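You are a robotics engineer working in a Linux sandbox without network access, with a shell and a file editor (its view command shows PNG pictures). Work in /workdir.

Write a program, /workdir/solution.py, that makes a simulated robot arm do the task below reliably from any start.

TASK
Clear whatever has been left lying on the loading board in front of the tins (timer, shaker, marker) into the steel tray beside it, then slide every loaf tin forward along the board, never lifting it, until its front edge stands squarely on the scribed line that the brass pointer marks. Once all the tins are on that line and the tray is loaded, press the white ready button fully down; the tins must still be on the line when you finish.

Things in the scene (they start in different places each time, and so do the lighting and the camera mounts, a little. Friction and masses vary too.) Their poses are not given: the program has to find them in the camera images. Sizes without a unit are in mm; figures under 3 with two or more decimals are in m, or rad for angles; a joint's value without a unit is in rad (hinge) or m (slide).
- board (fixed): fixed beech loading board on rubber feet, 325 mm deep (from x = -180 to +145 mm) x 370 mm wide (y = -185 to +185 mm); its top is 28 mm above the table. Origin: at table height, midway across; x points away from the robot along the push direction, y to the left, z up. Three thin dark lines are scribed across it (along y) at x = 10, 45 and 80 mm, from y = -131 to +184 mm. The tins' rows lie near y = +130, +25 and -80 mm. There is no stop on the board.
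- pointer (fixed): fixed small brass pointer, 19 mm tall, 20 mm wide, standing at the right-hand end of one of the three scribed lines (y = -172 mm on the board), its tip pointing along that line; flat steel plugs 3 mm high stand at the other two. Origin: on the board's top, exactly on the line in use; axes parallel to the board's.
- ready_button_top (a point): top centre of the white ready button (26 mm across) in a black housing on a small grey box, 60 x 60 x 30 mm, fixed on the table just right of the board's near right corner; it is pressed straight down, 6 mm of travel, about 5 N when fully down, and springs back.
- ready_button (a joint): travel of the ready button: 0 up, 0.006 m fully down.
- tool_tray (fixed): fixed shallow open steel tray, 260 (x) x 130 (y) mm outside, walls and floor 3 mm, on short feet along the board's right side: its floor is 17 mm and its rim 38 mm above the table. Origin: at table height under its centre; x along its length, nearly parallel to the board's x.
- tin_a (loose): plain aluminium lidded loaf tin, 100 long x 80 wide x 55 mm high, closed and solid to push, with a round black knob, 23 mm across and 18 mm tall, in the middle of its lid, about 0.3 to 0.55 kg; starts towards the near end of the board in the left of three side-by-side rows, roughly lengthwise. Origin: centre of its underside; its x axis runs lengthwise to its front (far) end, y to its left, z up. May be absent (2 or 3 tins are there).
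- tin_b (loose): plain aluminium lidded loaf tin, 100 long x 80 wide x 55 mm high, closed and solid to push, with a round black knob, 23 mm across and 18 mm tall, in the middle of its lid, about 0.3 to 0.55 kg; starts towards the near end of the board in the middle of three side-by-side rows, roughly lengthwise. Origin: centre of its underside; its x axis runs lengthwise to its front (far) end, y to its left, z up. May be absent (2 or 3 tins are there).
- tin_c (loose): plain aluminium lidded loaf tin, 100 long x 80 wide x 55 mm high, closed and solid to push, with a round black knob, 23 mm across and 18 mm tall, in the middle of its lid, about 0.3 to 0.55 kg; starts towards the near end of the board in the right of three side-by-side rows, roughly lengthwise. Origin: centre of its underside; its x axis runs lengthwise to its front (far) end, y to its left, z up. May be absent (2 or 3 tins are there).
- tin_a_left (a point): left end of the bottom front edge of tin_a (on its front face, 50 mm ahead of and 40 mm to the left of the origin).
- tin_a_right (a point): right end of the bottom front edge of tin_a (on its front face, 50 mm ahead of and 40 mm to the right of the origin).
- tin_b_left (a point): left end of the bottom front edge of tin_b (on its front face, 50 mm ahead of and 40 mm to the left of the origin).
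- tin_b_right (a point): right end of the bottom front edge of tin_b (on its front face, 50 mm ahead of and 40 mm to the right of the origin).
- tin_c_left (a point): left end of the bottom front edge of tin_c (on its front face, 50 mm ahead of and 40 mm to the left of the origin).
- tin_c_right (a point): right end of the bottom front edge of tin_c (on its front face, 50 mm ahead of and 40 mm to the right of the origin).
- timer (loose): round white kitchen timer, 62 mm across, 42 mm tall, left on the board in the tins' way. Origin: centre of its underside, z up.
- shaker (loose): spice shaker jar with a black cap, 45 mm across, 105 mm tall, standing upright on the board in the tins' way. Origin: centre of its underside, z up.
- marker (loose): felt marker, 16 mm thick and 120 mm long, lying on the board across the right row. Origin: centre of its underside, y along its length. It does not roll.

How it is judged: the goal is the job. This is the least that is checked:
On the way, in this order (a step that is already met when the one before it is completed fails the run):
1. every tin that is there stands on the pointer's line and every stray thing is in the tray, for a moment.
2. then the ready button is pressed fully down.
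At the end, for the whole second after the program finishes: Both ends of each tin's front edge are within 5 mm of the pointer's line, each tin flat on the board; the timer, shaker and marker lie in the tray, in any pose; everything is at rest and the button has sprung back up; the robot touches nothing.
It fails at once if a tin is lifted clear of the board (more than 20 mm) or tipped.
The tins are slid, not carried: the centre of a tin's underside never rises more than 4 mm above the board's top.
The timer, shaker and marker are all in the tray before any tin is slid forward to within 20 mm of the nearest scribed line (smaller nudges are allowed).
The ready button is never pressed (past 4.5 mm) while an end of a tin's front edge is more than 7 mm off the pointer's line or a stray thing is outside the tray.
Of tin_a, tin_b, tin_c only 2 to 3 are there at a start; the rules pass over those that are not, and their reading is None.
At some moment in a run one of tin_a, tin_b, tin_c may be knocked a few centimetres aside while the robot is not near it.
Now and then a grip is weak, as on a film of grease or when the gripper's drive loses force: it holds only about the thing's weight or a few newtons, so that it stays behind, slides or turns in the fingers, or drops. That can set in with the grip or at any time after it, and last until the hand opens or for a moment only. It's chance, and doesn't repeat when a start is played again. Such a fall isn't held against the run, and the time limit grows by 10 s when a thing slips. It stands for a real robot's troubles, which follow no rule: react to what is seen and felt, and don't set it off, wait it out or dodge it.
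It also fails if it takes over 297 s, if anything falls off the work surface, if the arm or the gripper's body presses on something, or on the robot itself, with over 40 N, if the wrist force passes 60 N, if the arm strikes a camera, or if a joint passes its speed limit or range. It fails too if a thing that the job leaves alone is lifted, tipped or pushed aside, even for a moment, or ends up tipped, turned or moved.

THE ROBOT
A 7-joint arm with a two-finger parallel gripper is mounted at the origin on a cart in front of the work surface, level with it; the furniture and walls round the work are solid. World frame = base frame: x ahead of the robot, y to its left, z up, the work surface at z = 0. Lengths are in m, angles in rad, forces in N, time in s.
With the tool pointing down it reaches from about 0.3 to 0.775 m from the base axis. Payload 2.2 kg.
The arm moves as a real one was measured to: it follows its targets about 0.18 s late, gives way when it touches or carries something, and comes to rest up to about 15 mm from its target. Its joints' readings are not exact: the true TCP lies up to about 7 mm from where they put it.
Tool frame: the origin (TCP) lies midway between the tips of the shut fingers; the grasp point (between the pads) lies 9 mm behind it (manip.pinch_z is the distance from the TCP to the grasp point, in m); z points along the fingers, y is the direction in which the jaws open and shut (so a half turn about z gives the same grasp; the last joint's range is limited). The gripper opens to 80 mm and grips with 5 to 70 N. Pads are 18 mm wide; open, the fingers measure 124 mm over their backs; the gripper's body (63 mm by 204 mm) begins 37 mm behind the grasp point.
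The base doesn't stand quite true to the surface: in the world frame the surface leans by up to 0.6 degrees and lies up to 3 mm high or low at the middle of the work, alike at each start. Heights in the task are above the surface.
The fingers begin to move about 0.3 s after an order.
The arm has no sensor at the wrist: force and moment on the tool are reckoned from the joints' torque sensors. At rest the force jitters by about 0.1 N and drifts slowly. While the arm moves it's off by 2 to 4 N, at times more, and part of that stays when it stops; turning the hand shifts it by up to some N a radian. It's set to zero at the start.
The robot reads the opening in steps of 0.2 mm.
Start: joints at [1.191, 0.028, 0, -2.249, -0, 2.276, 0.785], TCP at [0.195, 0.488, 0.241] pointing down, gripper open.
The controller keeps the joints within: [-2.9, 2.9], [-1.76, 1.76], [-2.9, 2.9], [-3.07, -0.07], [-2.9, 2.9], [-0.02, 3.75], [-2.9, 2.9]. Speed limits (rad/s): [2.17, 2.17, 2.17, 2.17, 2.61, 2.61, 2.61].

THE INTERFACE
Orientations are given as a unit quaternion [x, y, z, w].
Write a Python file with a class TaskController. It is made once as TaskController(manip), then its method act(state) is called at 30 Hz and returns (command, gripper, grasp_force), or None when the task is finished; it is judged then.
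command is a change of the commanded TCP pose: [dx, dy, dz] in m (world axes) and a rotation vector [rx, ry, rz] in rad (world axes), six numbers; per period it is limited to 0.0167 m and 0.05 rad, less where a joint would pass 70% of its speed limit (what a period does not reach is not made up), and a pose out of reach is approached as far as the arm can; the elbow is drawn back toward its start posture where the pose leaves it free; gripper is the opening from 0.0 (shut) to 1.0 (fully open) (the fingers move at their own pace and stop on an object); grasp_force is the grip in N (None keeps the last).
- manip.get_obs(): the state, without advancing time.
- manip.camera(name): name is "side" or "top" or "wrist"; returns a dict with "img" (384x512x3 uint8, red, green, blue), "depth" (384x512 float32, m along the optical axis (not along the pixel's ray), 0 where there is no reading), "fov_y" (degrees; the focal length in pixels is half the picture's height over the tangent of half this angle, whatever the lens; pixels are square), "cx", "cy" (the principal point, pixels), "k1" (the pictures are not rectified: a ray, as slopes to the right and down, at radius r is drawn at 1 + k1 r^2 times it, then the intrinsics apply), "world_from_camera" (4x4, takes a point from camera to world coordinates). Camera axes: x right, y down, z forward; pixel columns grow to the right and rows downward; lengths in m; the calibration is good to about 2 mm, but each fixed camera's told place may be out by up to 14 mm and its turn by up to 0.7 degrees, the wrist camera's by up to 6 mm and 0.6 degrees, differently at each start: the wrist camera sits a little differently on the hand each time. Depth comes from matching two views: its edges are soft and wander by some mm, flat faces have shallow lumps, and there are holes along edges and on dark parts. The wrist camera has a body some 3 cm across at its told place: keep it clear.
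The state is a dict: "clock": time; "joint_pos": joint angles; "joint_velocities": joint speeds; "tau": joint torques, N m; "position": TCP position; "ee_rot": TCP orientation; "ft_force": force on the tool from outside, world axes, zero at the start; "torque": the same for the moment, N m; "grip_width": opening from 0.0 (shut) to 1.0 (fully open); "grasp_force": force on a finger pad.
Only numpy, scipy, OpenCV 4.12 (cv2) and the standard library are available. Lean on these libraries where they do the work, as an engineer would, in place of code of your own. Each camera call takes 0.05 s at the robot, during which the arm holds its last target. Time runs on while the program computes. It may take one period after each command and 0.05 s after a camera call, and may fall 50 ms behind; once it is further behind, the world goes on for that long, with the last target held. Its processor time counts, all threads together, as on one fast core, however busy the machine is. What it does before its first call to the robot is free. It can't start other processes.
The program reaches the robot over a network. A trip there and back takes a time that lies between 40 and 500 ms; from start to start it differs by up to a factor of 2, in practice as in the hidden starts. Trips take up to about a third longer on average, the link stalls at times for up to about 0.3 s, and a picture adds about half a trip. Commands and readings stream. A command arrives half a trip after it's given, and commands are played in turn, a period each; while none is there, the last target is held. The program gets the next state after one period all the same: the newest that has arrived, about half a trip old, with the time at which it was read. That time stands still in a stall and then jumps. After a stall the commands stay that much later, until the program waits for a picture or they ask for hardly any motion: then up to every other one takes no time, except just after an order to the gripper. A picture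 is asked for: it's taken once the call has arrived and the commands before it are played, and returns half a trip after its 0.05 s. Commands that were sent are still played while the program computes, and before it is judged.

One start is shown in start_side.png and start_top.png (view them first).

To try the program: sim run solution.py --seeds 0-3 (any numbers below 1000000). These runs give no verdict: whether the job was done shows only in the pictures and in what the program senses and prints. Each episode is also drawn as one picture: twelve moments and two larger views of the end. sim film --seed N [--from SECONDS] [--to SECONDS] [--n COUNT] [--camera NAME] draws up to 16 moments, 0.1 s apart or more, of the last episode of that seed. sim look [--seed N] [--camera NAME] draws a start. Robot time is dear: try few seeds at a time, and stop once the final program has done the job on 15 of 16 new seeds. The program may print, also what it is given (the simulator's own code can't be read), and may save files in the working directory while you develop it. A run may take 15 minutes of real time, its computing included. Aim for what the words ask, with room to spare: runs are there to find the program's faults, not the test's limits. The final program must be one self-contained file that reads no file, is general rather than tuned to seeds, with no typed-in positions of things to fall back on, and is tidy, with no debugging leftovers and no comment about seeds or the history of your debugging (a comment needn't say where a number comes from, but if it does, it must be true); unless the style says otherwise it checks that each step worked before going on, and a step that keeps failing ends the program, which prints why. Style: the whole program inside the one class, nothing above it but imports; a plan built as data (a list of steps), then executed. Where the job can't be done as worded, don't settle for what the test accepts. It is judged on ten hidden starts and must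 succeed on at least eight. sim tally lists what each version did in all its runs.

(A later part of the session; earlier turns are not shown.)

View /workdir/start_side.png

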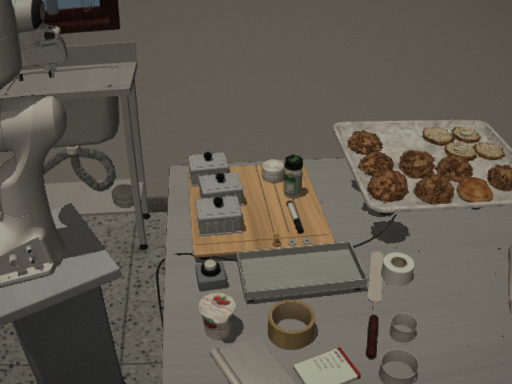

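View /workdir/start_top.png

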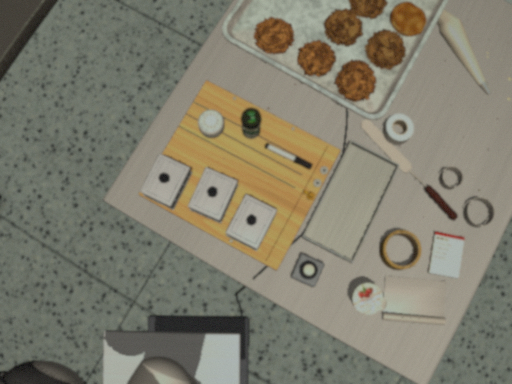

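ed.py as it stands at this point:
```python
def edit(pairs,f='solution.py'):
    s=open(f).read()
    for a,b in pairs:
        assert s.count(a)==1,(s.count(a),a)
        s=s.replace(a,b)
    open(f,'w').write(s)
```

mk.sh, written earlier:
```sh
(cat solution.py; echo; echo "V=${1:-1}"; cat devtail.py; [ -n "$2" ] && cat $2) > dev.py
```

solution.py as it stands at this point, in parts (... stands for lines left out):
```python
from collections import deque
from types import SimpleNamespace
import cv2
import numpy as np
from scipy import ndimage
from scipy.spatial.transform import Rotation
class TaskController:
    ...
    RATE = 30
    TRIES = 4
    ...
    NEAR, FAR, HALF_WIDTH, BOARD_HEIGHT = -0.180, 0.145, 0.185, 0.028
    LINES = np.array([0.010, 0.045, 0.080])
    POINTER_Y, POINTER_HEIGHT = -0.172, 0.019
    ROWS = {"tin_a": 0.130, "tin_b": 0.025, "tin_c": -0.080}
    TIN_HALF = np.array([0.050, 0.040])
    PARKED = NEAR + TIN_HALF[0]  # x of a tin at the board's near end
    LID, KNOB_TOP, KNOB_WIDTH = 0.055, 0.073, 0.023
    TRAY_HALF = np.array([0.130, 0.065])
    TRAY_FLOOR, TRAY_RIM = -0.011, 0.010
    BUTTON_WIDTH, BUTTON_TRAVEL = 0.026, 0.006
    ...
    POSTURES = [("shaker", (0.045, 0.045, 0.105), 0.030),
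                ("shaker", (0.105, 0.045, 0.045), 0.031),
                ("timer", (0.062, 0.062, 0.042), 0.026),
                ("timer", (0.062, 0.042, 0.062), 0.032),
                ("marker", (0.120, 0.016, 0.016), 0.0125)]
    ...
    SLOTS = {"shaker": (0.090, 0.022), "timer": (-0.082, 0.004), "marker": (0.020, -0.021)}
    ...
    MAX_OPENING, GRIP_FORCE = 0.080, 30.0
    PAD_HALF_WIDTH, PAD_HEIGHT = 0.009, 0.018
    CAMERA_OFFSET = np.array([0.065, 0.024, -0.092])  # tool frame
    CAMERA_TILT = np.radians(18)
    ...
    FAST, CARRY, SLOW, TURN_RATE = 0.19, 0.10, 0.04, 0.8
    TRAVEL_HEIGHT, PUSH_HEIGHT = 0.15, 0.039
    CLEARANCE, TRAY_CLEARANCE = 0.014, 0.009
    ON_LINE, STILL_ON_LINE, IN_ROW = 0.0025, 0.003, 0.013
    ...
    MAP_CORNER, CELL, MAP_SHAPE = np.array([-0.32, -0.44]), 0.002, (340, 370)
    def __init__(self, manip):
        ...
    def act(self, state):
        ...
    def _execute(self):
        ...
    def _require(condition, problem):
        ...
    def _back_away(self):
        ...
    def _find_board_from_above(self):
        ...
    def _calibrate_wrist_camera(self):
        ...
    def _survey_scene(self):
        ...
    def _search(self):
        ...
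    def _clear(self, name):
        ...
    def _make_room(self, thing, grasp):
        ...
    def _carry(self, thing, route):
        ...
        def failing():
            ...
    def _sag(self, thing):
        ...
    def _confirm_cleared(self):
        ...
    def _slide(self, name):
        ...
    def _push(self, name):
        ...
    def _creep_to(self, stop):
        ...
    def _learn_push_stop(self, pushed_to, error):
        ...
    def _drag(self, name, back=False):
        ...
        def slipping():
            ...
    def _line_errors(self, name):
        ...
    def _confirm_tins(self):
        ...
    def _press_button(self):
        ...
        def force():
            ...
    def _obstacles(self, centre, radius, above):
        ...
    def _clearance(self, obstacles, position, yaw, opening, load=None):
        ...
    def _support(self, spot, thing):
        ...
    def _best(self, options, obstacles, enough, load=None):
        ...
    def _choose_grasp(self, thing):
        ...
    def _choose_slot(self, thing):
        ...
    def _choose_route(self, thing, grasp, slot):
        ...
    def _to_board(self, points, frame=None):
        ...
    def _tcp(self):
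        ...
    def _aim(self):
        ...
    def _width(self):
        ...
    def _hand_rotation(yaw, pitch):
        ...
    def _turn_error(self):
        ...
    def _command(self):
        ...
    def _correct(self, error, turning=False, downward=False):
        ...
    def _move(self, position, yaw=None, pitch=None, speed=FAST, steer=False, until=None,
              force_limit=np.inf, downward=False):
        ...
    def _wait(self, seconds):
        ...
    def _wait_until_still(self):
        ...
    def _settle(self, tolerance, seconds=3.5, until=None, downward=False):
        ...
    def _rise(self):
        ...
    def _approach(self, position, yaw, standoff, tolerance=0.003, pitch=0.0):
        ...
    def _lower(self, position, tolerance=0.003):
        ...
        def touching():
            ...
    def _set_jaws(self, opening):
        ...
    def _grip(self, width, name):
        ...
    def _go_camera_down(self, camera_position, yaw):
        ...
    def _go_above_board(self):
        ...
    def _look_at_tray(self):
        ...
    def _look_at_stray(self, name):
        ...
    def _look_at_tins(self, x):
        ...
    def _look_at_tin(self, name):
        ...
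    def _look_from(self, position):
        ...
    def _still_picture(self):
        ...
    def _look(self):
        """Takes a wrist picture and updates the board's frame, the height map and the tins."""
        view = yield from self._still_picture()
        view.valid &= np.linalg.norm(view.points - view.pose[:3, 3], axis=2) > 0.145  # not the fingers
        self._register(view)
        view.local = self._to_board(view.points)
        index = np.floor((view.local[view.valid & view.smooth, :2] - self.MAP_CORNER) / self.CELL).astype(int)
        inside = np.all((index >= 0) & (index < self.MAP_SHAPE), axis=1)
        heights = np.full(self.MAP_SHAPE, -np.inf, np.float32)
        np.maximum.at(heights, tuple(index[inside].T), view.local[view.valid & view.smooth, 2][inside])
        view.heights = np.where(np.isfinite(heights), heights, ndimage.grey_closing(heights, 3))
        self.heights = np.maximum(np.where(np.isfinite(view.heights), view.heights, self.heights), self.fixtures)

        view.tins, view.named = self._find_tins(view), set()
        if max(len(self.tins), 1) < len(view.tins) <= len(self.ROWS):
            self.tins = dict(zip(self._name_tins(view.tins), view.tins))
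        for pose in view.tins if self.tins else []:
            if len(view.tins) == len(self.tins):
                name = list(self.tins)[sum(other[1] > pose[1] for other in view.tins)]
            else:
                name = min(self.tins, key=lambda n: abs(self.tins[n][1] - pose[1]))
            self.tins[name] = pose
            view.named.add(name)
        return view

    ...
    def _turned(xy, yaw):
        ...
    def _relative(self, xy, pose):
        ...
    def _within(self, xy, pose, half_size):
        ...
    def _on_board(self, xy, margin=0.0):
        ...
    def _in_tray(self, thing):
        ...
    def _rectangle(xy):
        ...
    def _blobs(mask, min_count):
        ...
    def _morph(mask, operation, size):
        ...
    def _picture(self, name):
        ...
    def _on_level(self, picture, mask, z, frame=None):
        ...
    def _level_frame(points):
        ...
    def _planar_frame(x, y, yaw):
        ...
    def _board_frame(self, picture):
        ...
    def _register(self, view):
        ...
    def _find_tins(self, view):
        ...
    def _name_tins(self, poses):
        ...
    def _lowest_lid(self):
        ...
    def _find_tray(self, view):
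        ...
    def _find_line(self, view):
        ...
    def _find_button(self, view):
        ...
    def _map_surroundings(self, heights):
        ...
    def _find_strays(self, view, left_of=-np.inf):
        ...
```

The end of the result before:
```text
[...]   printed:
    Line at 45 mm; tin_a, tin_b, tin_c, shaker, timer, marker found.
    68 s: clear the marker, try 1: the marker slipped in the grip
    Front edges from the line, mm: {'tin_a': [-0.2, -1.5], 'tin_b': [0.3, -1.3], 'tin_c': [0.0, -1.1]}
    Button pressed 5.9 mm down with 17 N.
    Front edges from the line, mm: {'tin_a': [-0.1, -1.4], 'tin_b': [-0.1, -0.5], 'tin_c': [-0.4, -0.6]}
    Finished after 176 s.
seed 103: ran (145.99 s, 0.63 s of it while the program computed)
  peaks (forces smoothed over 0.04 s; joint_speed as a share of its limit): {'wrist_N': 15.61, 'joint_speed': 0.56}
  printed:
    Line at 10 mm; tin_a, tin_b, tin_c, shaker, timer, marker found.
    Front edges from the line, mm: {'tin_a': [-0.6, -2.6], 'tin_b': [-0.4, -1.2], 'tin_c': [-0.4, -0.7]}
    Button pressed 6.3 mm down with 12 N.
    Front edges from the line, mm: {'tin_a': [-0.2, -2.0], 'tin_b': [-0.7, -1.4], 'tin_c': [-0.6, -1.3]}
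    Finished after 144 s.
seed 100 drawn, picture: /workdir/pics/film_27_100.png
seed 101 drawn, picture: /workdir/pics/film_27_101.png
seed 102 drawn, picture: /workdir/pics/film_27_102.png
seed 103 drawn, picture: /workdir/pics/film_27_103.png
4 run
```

```bash
cd /workdir; cat > ends.py <<'E'
import sys,glob,os,cv2,numpy as np
a=[]
for s in sys.argv[1:]:
    f=max(glob.glob(f'pics/film_*_{s}.png'),key=os.path.getmtime); im=cv2.imread(f)[675:]
    im=np.hstack([im[:,40:600],im[:,760:1160]]).copy(); cv2.putText(im,s,(5,440),0,1,(0,255,255),2); a.append(im)
cv2.imwrite('m.png',np.vstack([np.hstack(a[i:i+2]) for i in range(0,len(a),2)]))
E
python3 ends.py 100 101 102 103
```

View /workdir/m.png

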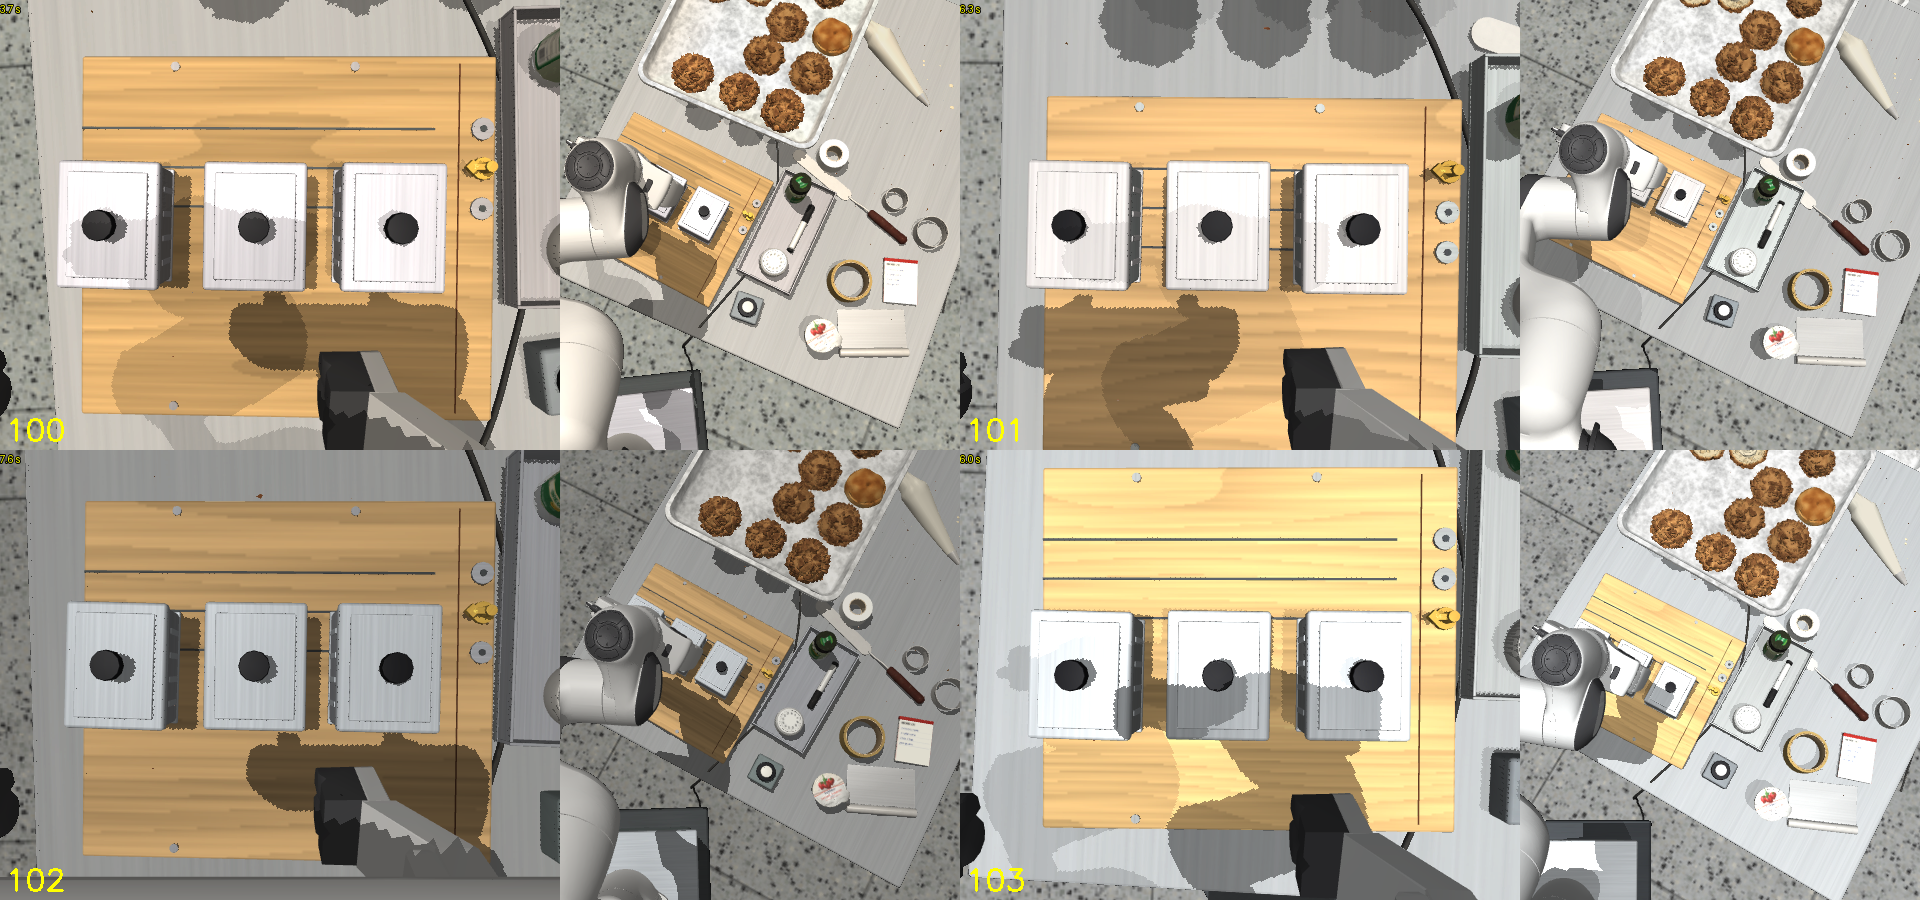

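```bash
cd /workdir; python3 - <<'E'
from ed import edit
edit([
("key=lambda n: abs(self.tins[n][1] - pose[1]))\n","key=lambda n: np.linalg.norm((self.tins[n] - pose)[:2]))\n"),
("""            self.tins[name] = pose
""","""            moved = np.linalg.norm((self.tins[name] - pose)[:2])
            if moved > 0.025:
                print(f"{self.state['clock']:.0f} s: {name} is {moved * 1000:.0f} mm from where it was left")
            self.tins[name] = pose
"""),
])
E
md5sum solution.py; sim run solution.py --seeds 200-203 | grep -v drawn; sim run solution.py --seeds 204-207 | grep -v drawn; python3 ends.py 200 201 202 203 204 205 206 207
```

View /workdir/m.png

```text
9d88e47363c2e1cb8df09ce7313d34e8  solution.py
seed 200: ran (131.57 s, 0.82 s of it while the program computed)
  peaks (forces smoothed over 0.04 s; joint_speed as a share of its limit): {'wrist_N': 19.18, 'joint_speed': 0.62}
  printed:
    Line at 45 mm; tin_b, tin_c, shaker, timer, marker found.
    Front edges from the line, mm: {'tin_b': [-0.7, -0.3], 'tin_c': [0.4, 1.6]}
    Button pressed 6.4 mm down with 16 N.
    Front edges from the line, mm: {'tin_b': [-0.4, 0.4], 'tin_c': [0.7, 1.7]}
    Finished after 130 s.
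seed 201: ran (162.93 s, 0.89 s of it while the program computed)
  peaks (forces smoothed over 0.04 s; joint_speed as a share of its limit): {'wrist_N': 15.15, 'joint_speed': 0.61}
  printed:
    10 s: tin_c is 44 mm from where it was left
    Line at 10 mm; tin_a, tin_c, shaker, timer, marker found.
    Front edges from the line, mm: {'tin_a': [0.5, -2.5], 'tin_c': [0.5, -1.5]}
    Button pressed 6.6 mm down with 14 N.
    Front edges from the line, mm: {'tin_a': [0.6, -2.5], 'tin_c': [0.2, -1.2]}
    Finished after 161 s.
seed 202: ran (162.1 s, 0.94 s of it while the program computed)
  peaks (forces smoothed over 0.04 s; joint_speed as a share of its limit): {'wrist_N': 15.6, 'joint_speed': 0.58}
  printed:
    Line at 45 mm; tin_a, tin_b, tin_c, shaker, timer, marker found.
    78 s: tin_a is 56 mm from where it was left
    Front edges from the line, mm: {'tin_a': [0.6, -0.6], 'tin_b': [0.6, 0.4], 'tin_c': [0.2, 0.6]}
    Button pressed 7.1 mm down with 14 N.
    Front edges from the line, mm: {'tin_a': [0.9, -0.4], 'tin_b': [0.9, 0.2], 'tin_c': [-0.6, 0.8]}
    Finished after 160 s.
seed 203: ran (173.67 s, 0.75 s of it while the program computed)
  peaks (forces smoothed over 0.04 s; joint_speed as a share of its limit): {'wrist_N': 15.79, 'joint_speed': 0.62}
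  printed:
    Line at 80 mm; tin_a, tin_b, tin_c, shaker, timer, marker found.
    40 s: clear the timer, try 1: the timer slipped in the grip
    91 s: tin_c is 42 mm from where it was left
    Front edges from the line, mm: {'tin_a': [1.2, 0.0], 'tin_b': [-0.1, -0.3], 'tin_c': [-0.8, -0.5]}
    Button pressed 6.9 mm down with 16 N.
    Front edges from the line, mm: {'tin_a': [1.4, -0.5], 'tin_b': [-0.2, -0.2], 'tin_c': [-0.7, -0.5]}
    Finished after 172 s.
4 run
seed 204: ran (144.41 s, 0.66 s of it while the program computed)
  peaks (forces smoothed over 0.04 s; joint_speed as a share of its limit): {'wrist_N': 16.5, 'joint_speed': 0.63}
  printed:
    Line at 10 mm; tin_a, tin_c, shaker, timer, marker found.
    19 s: clear the shaker, try 1: the shaker slipped in the grip
    21 s: tin_a is 57 mm from where it was left
    Front edges from the line, mm: {'tin_a': [-1.2, -0.2], 'tin_c': [0.4, 1.1]}
    Button pressed 7.1 mm down with 14 N.
    Front edges from the line, mm: {'tin_a': [-0.6, -0.3], 'tin_c': [-0.0, 0.6]}
    Finished after 143 s.
seed 205: ran (136.26 s, 0.78 s of it while the program computed)
  peaks (forces smoothed over 0.04 s; joint_speed as a share of its limit): {'wrist_N': 17.24, 'joint_speed': 0.64}
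  printed:
    Line at 10 mm; tin_a, tin_b, tin_c, shaker, timer, marker found.
    13 s: tin_a is 48 mm from where it was left
    Front edges from the line, mm: {'tin_a': [-0.8, -1.4], 'tin_b': [-0.5, -2.1], 'tin_c': [-0.4, -1.0]}
    Button pressed 6.3 mm down with 15 N.
    Front edges from the line, mm: {'tin_a': [-1.0, -1.6], 'tin_b': [-0.5, -2.2], 'tin_c': [-0.2, -0.8]}
    Finished after 134 s.
seed 206: ran (150.64 s, 0.67 s of it while the program computed)
  peaks (forces smoothed over 0.04 s; joint_speed as a share of its limit): {'wrist_N': 15.21, 'joint_speed': 0.62}
  printed:
    Line at 10 mm; tin_a, tin_b, tin_c, shaker, timer, marker found.
    75 s: tin_b is 59 mm from where it was left
    Front edges from the line, mm: {'tin_a': [-0.8, -1.8], 'tin_b': [1.4, 0.3], 'tin_c': [0.6, 0.4]}
    Button pressed 7.0 mm down with 12 N.
    Front edges from the line, mm: {'tin_a': [-0.3, -1.6], 'tin_b': [1.1, 0.5], 'tin_c': [0.6, 0.7]}
    Finished after 149 s.
seed 207: ran (143.19 s, 0.72 s of it while the program computed)
  peaks (forces smoothed over 0.04 s; joint_speed as a share of its limit): {'wrist_N': 17.62, 'joint_speed': 0.59}
  printed:
    Line at 10 mm; tin_b, tin_c, shaker, timer, marker found.
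    74 s: tin_c is 55 mm from where it was left
    Front edges from the line, mm: {'tin_b': [-0.3, -1.1], 'tin_c': [-1.1, -1.1]}
    Button pressed 5.8 mm down with 15 N.
    Front edges from the line, mm: {'tin_b': [-0.3, -1.1], 'tin_c': [-0.8, -1.1]}
    Finished after 142 s.
4 run
```

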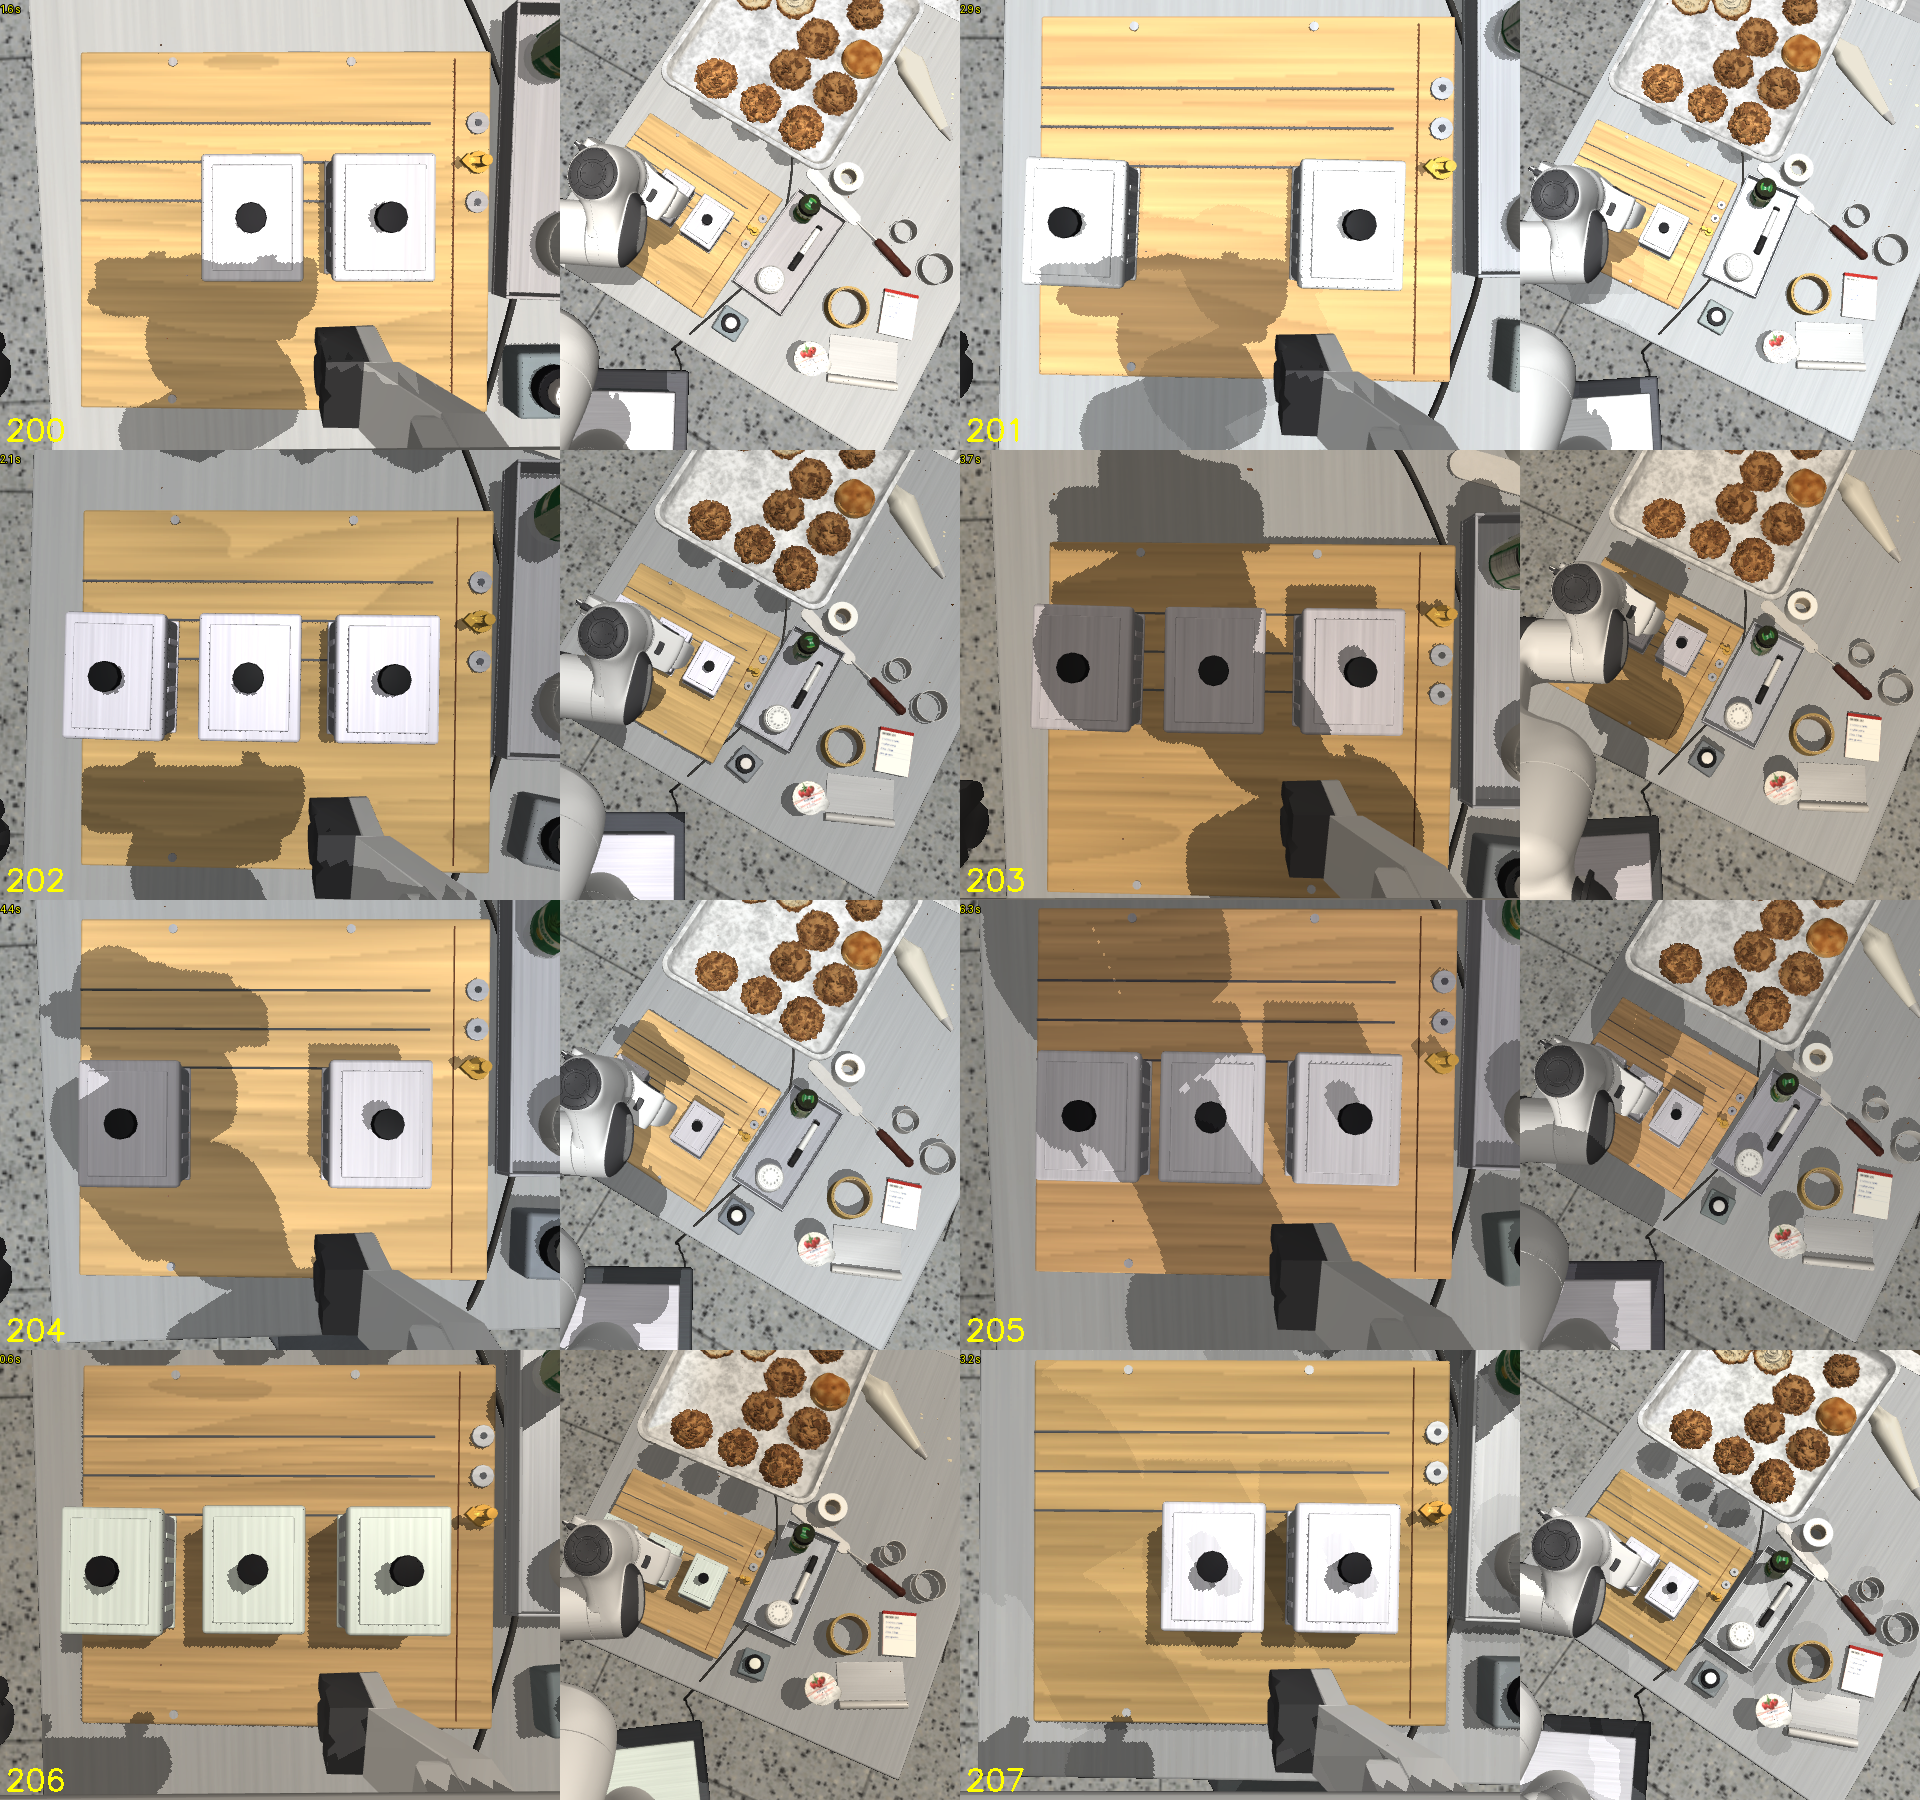

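```bash
cd /workdir; sim run solution.py --seeds 208-211 | grep -v drawn; sim run solution.py --seeds 212-215 | grep -v drawn; python3 ends.py 208 209 210 211 212 213 214 215; sim tally | tail -8; md5sum solution.py
```

View /workdir/m.png

```text
seed 208: ran (155.71 s, 0.82 s of it while the program computed)
  peaks (forces smoothed over 0.04 s; joint_speed as a share of its limit): {'wrist_N': 14.43, 'joint_speed': 0.6}
  printed:
    Line at 80 mm; tin_a, tin_b, tin_c, shaker, timer, marker found.
    73 s: tin_a is 32 mm from where it was left
    Front edges from the line, mm: {'tin_a': [0.5, -1.6], 'tin_b': [-0.5, -2.1], 'tin_c': [0.0, -0.9]}
    Button pressed 6.4 mm down with 12 N.
    Front edges from the line, mm: {'tin_a': [0.6, -1.6], 'tin_b': [-0.5, -1.7], 'tin_c': [0.3, -1.3]}
    Finished after 154 s.
seed 209: ran (137.75 s, 0.97 s of it while the program computed)
  peaks (forces smoothed over 0.04 s; joint_speed as a share of its limit): {'wrist_N': 19.37, 'joint_speed': 0.62}
  printed:
    Line at 10 mm; tin_a, tin_b, tin_c, shaker, timer, marker found.
    Front edges from the line, mm: {'tin_a': [-0.5, -1.2], 'tin_b': [-0.3, -0.3], 'tin_c': [-0.2, -0.8]}
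    Button pressed 6.9 mm down with 16 N.
    Front edges from the line, mm: {'tin_a': [-0.5, -1.1], 'tin_b': [-0.7, -0.5], 'tin_c': [-0.1, -0.6]}
    Finished after 136 s.
seed 210: ran (156.84 s, 1.03 s of it while the program computed)
  peaks (forces smoothed over 0.04 s; joint_speed as a share of its limit): {'wrist_N': 16.37, 'joint_speed': 0.61}
  printed:
    Line at 80 mm; tin_a, tin_b, tin_c, shaker, timer, marker found.
    72 s: tin_b is 47 mm from where it was left
    Front edges from the line, mm: {'tin_a': [-0.0, -1.5], 'tin_b': [-0.0, 0.5], 'tin_c': [0.7, 1.3]}
    Button pressed 6.8 mm down with 15 N.
    Front edges from the line, mm: {'tin_a': [-0.4, -1.2], 'tin_b': [-0.1, 0.4], 'tin_c': [0.3, 1.5]}
    Finished after 155 s.
seed 211: ran (141.37 s, 0.88 s of it while the program computed)
  peaks (forces smoothed over 0.04 s; joint_speed as a share of its limit): {'wrist_N': 15.33, 'joint_speed': 0.6}
  printed:
    Line at 10 mm; tin_a, tin_b, shaker, timer, marker found.
    76 s: tin_b is 29 mm from where it was left
    Front edges from the line, mm: {'tin_a': [0.3, -1.8], 'tin_b': [-0.2, -2.4]}
    Button pressed 7.8 mm down with 11 N.
    Front edges from the line, mm: {'tin_a': [0.2, -1.7], 'tin_b': [-1.0, -1.7]}
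    Finished after 140 s.
4 run
seed 212: ran (142.73 s, 0.74 s of it while the program computed)
  peaks (forces smoothed over 0.04 s; joint_speed as a share of its limit): {'wrist_N': 15.26, 'joint_speed': 0.56}
  printed:
    Line at 45 mm; tin_a, tin_b, tin_c, shaker, timer, marker found.
    Front edges from the line, mm: {'tin_a': [0.1, -1.2], 'tin_b': [0.1, -0.2], 'tin_c': [0.3, 1.1]}
    Button pressed 6.8 mm down with 12 N.
    Front edges from the line, mm: {'tin_a': [-0.6, -1.5], 'tin_b': [-0.1, -0.4], 'tin_c': [0.4, 0.4]}
    Finished after 141 s.
seed 213: ran (141.01 s, 0.72 s of it while the program computed)
  peaks (forces smoothed over 0.04 s; joint_speed as a share of its limit): {'wrist_N': 15.57, 'joint_speed': 0.62}
  printed:
    Line at 80 mm; tin_a, tin_c, shaker, timer, marker found.
    19 s: clear the shaker, try 1: the shaker slipped in the grip
    Front edges from the line, mm: {'tin_a': [0.4, -0.8], 'tin_c': [-0.9, -2.0]}
    Button pressed 7.4 mm down with 15 N.
    Front edges from the line, mm: {'tin_a': [0.3, -1.1], 'tin_c': [-1.2, -1.7]}
    Finished after 139 s.
seed 214: ran (136.26 s, 0.88 s of it while the program computed)
  peaks (forces smoothed over 0.04 s; joint_speed as a share of its limit): {'wrist_N': 14.26, 'joint_speed': 0.54}
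  printed:
    Line at 10 mm; tin_a, tin_b, tin_c, shaker, timer, marker found.
    71 s: tin_c is 33 mm from where it was left
    Front edges from the line, mm: {'tin_a': [-0.3, -1.7], 'tin_b': [-0.9, -1.2], 'tin_c': [0.5, -1.4]}
    Button pressed 6.9 mm down with 12 N.
    Front edges from the line, mm: {'tin_a': [-0.7, -2.1], 'tin_b': [-0.7, -1.7], 'tin_c': [0.4, -1.6]}
    Finished after 134 s.
seed 215: ran (160.36 s, 0.69 s of it while the program computed)
  peaks (forces smoothed over 0.04 s; joint_speed as a share of its limit): {'wrist_N': 14.53, 'joint_speed': 0.59}
  printed:
    Line at 80 mm; tin_a, tin_b, tin_c, shaker, timer, marker found.
    76 s: tin_a is 38 mm from where it was left
    Front edges from the line, mm: {'tin_a': [0.9, -0.5], 'tin_b': [-0.4, -0.3], 'tin_c': [-0.2, 0.6]}
    Button pressed 6.5 mm down with 13 N.
    Front edges from the line, mm: {'tin_a': [0.8, -0.2], 'tin_b': [-0.2, -0.3], 'tin_c': [0.0, 0.2]}
    Finished after 159 s.
4 run
version 6, dev.py: 1 runs, on seeds 0; peak wrist force 19 N, highest fall 12 mm, largest shift of a thing to be left alone 0 mm
version 7, dev.py: 1 runs, on seeds 6; peak wrist force 17 N, highest fall 12 mm, largest shift of a thing to be left alone 0 mm
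version 8, dev.py: 1 runs, on seeds 7; peak wrist force 14 N, highest fall 0 mm, largest shift of a thing to be left alone 0 mm
version 9, dev.py: 1 runs, on seeds 8; peak wrist force 18 N, highest fall 0 mm, largest shift of a thing to be left alone 0 mm
version 10, dev.py: 2 runs, on seeds 9-10; peak wrist force 16 N, highest fall 3 mm, largest shift of a thing to be left alone 0 mm
version 11, dev.py: 3 runs, on seeds 9,11-12; peak wrist force 19 N, highest fall 12 mm, largest shift of a thing to be left alone 0 mm
version 12, solution.py: 4 runs, on seeds 100-103; peak wrist force 19 N, highest fall 1 mm, largest shift of a thing to be left alone 0 mm
version 13, solution.py as it stands: 16 runs, on seeds 200-215; peak wrist force 19 N, highest fall 2 mm, largest shift of a thing to be left alone 0 mm
9d88e47363c2e1cb8df09ce7313d34e8  solution.py
```

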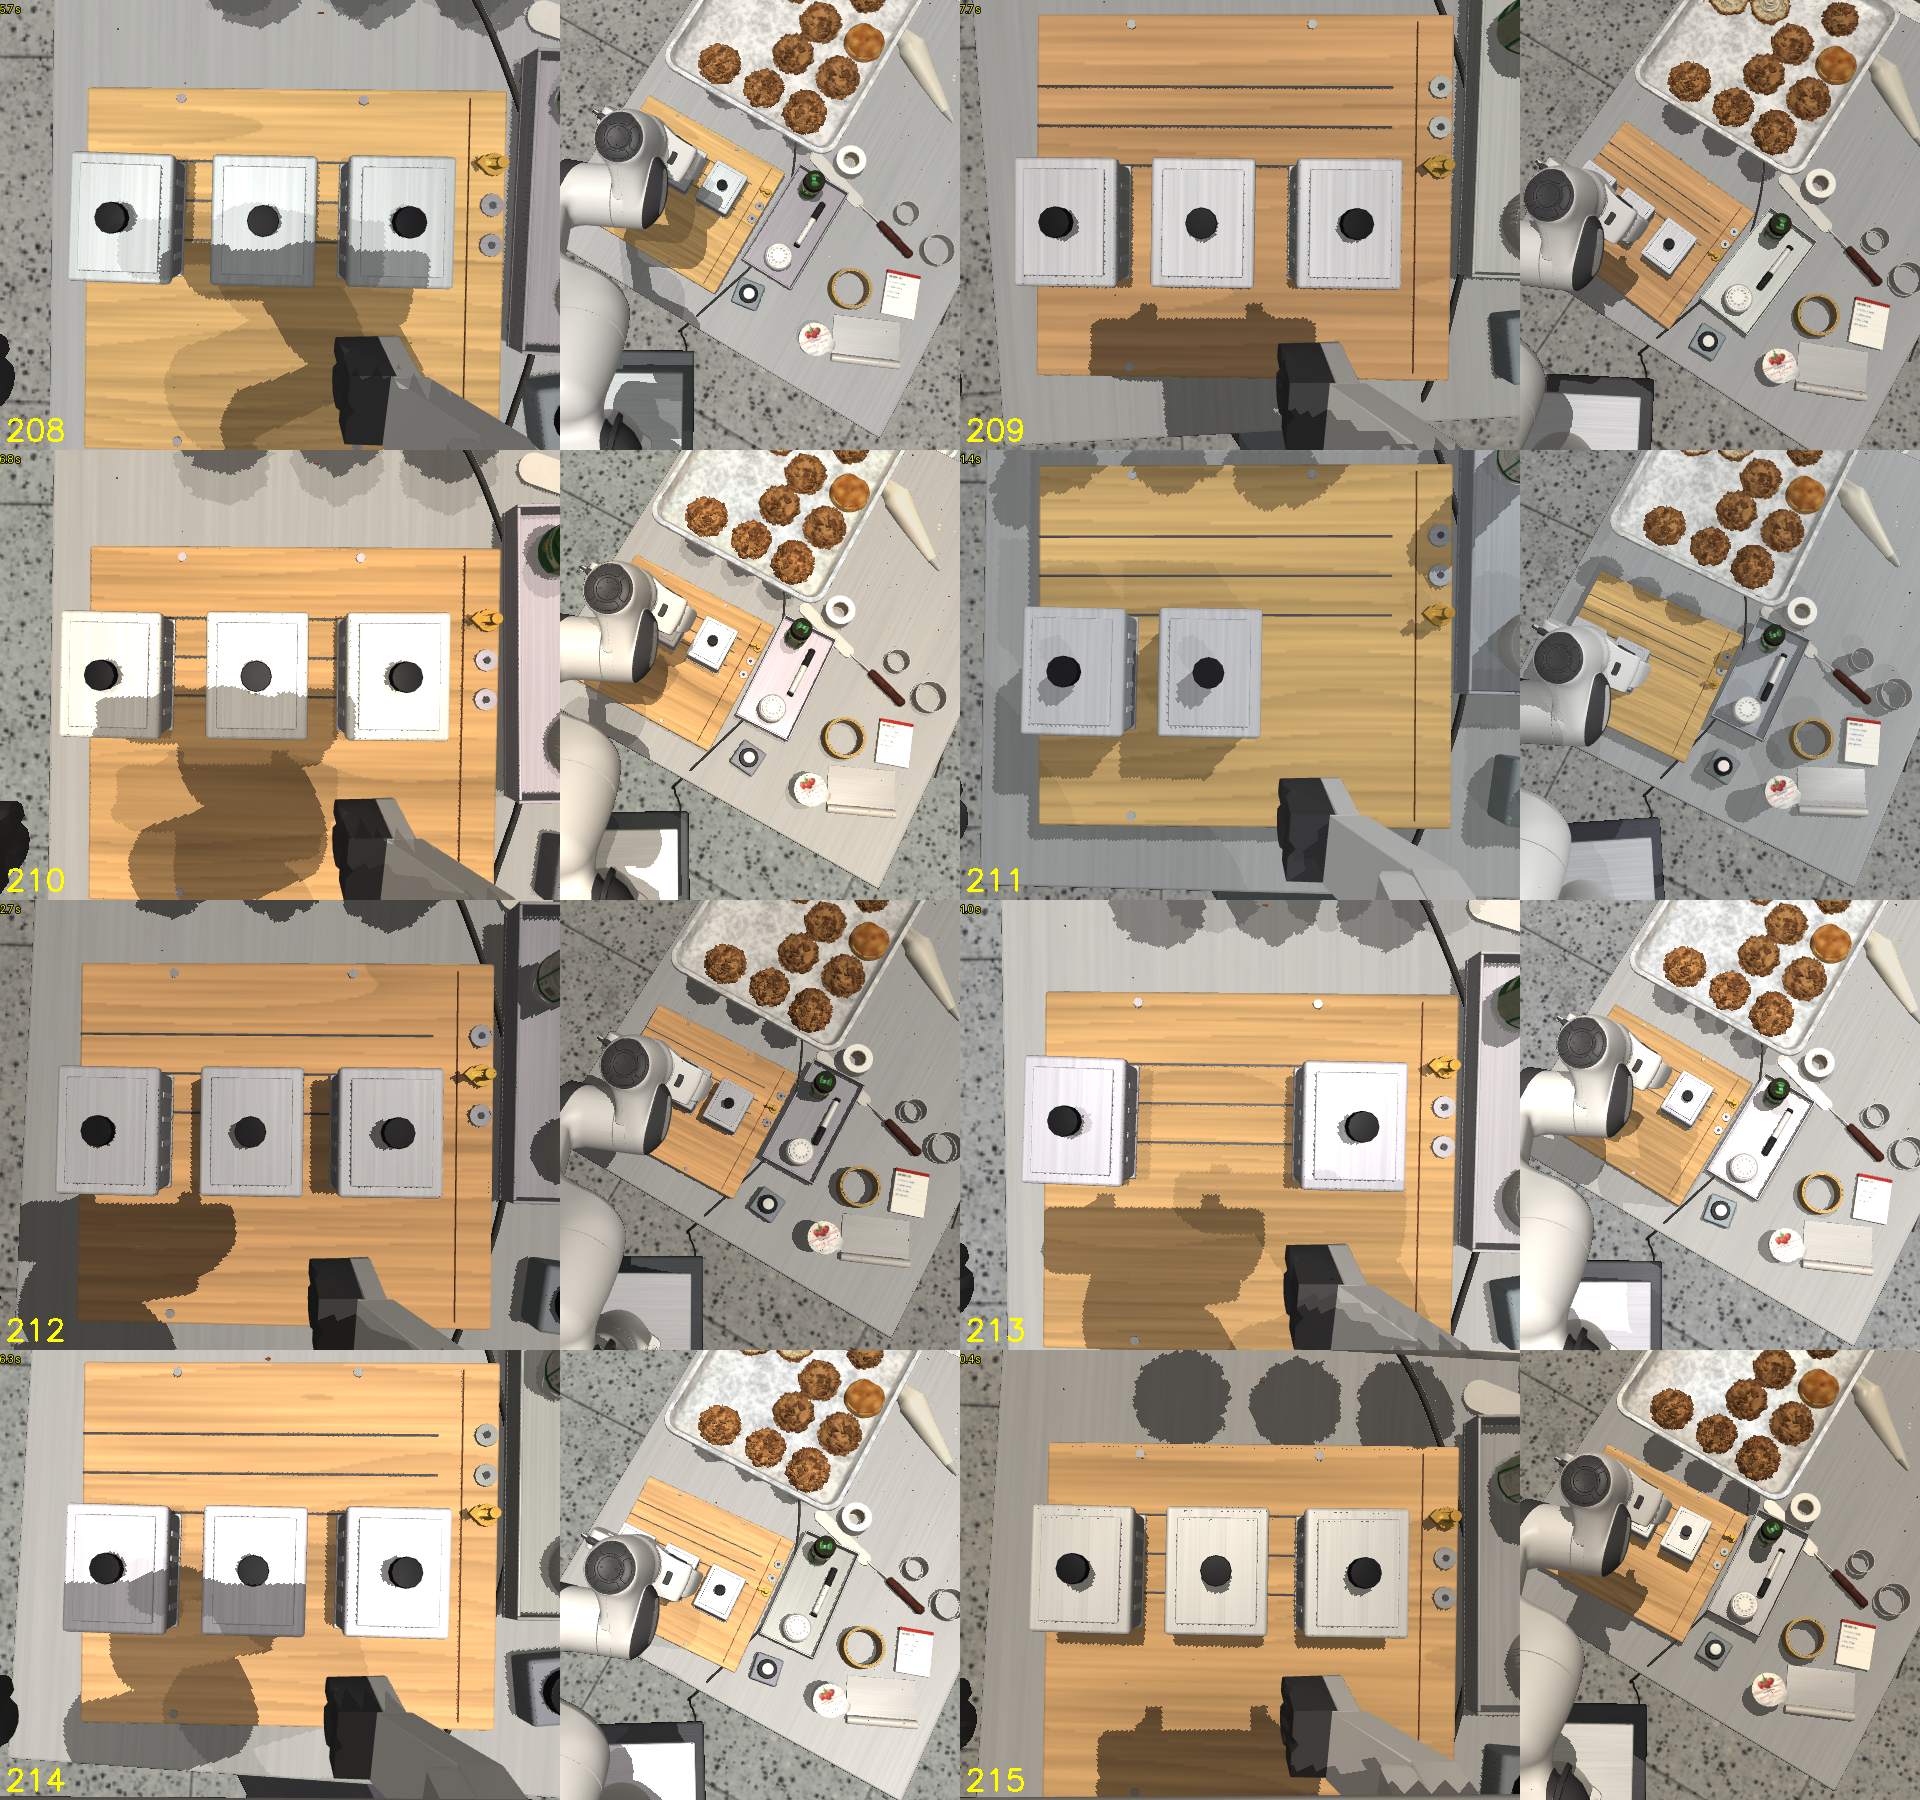

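```bash
cd /workdir; sim tally | head -7; rm -rf d __pycache__ m*.png a1.py a2.py e[1-6].py ed.py edge.py ends.py exp1.py cap.py dev.py devtail.py inj?.py lg.py ly.py mk.sh off.py show.py stats.py u.py; ls; grep -n -i -E "seed|debug|open\(|pickle" solution.py; md5sum solution.py
```

```text
versions 1-1: 6 runs
version 2, exp1.py: 2 runs, on seeds 0-1; peak wrist force 1 N, highest fall 0 mm, largest shift of a thing to be left alone 0 mm
version 3, dev.py: 1 runs, on seeds 0; peak wrist force 6 N, highest fall 0 mm, largest shift of a thing to be left alone 0 mm
version 4, dev.py: 2 runs, on seeds 0-1; peak wrist force 18 N, highest fall 1 mm, largest shift of a thing to be left alone 0 mm
version 5, dev.py: 3 runs, on seeds 2-4; peak wrist force 19 N, highest fall 18 mm, largest shift of a thing to be left alone 0 mm
version 6, dev.py: 1 runs, on seeds 0; peak wrist force 19 N, highest fall 12 mm, largest shift of a thing to be left alone 0 mm
version 7, dev.py: 1 runs, on seeds 6; peak wrist force 17 N, highest fall 12 mm, largest shift of a thing to be left alone 0 mm
pics
solution.py
start_side.png
start_top.png
9d88e47363c2e1cb8df09ce7313d34e8  solution.py
```

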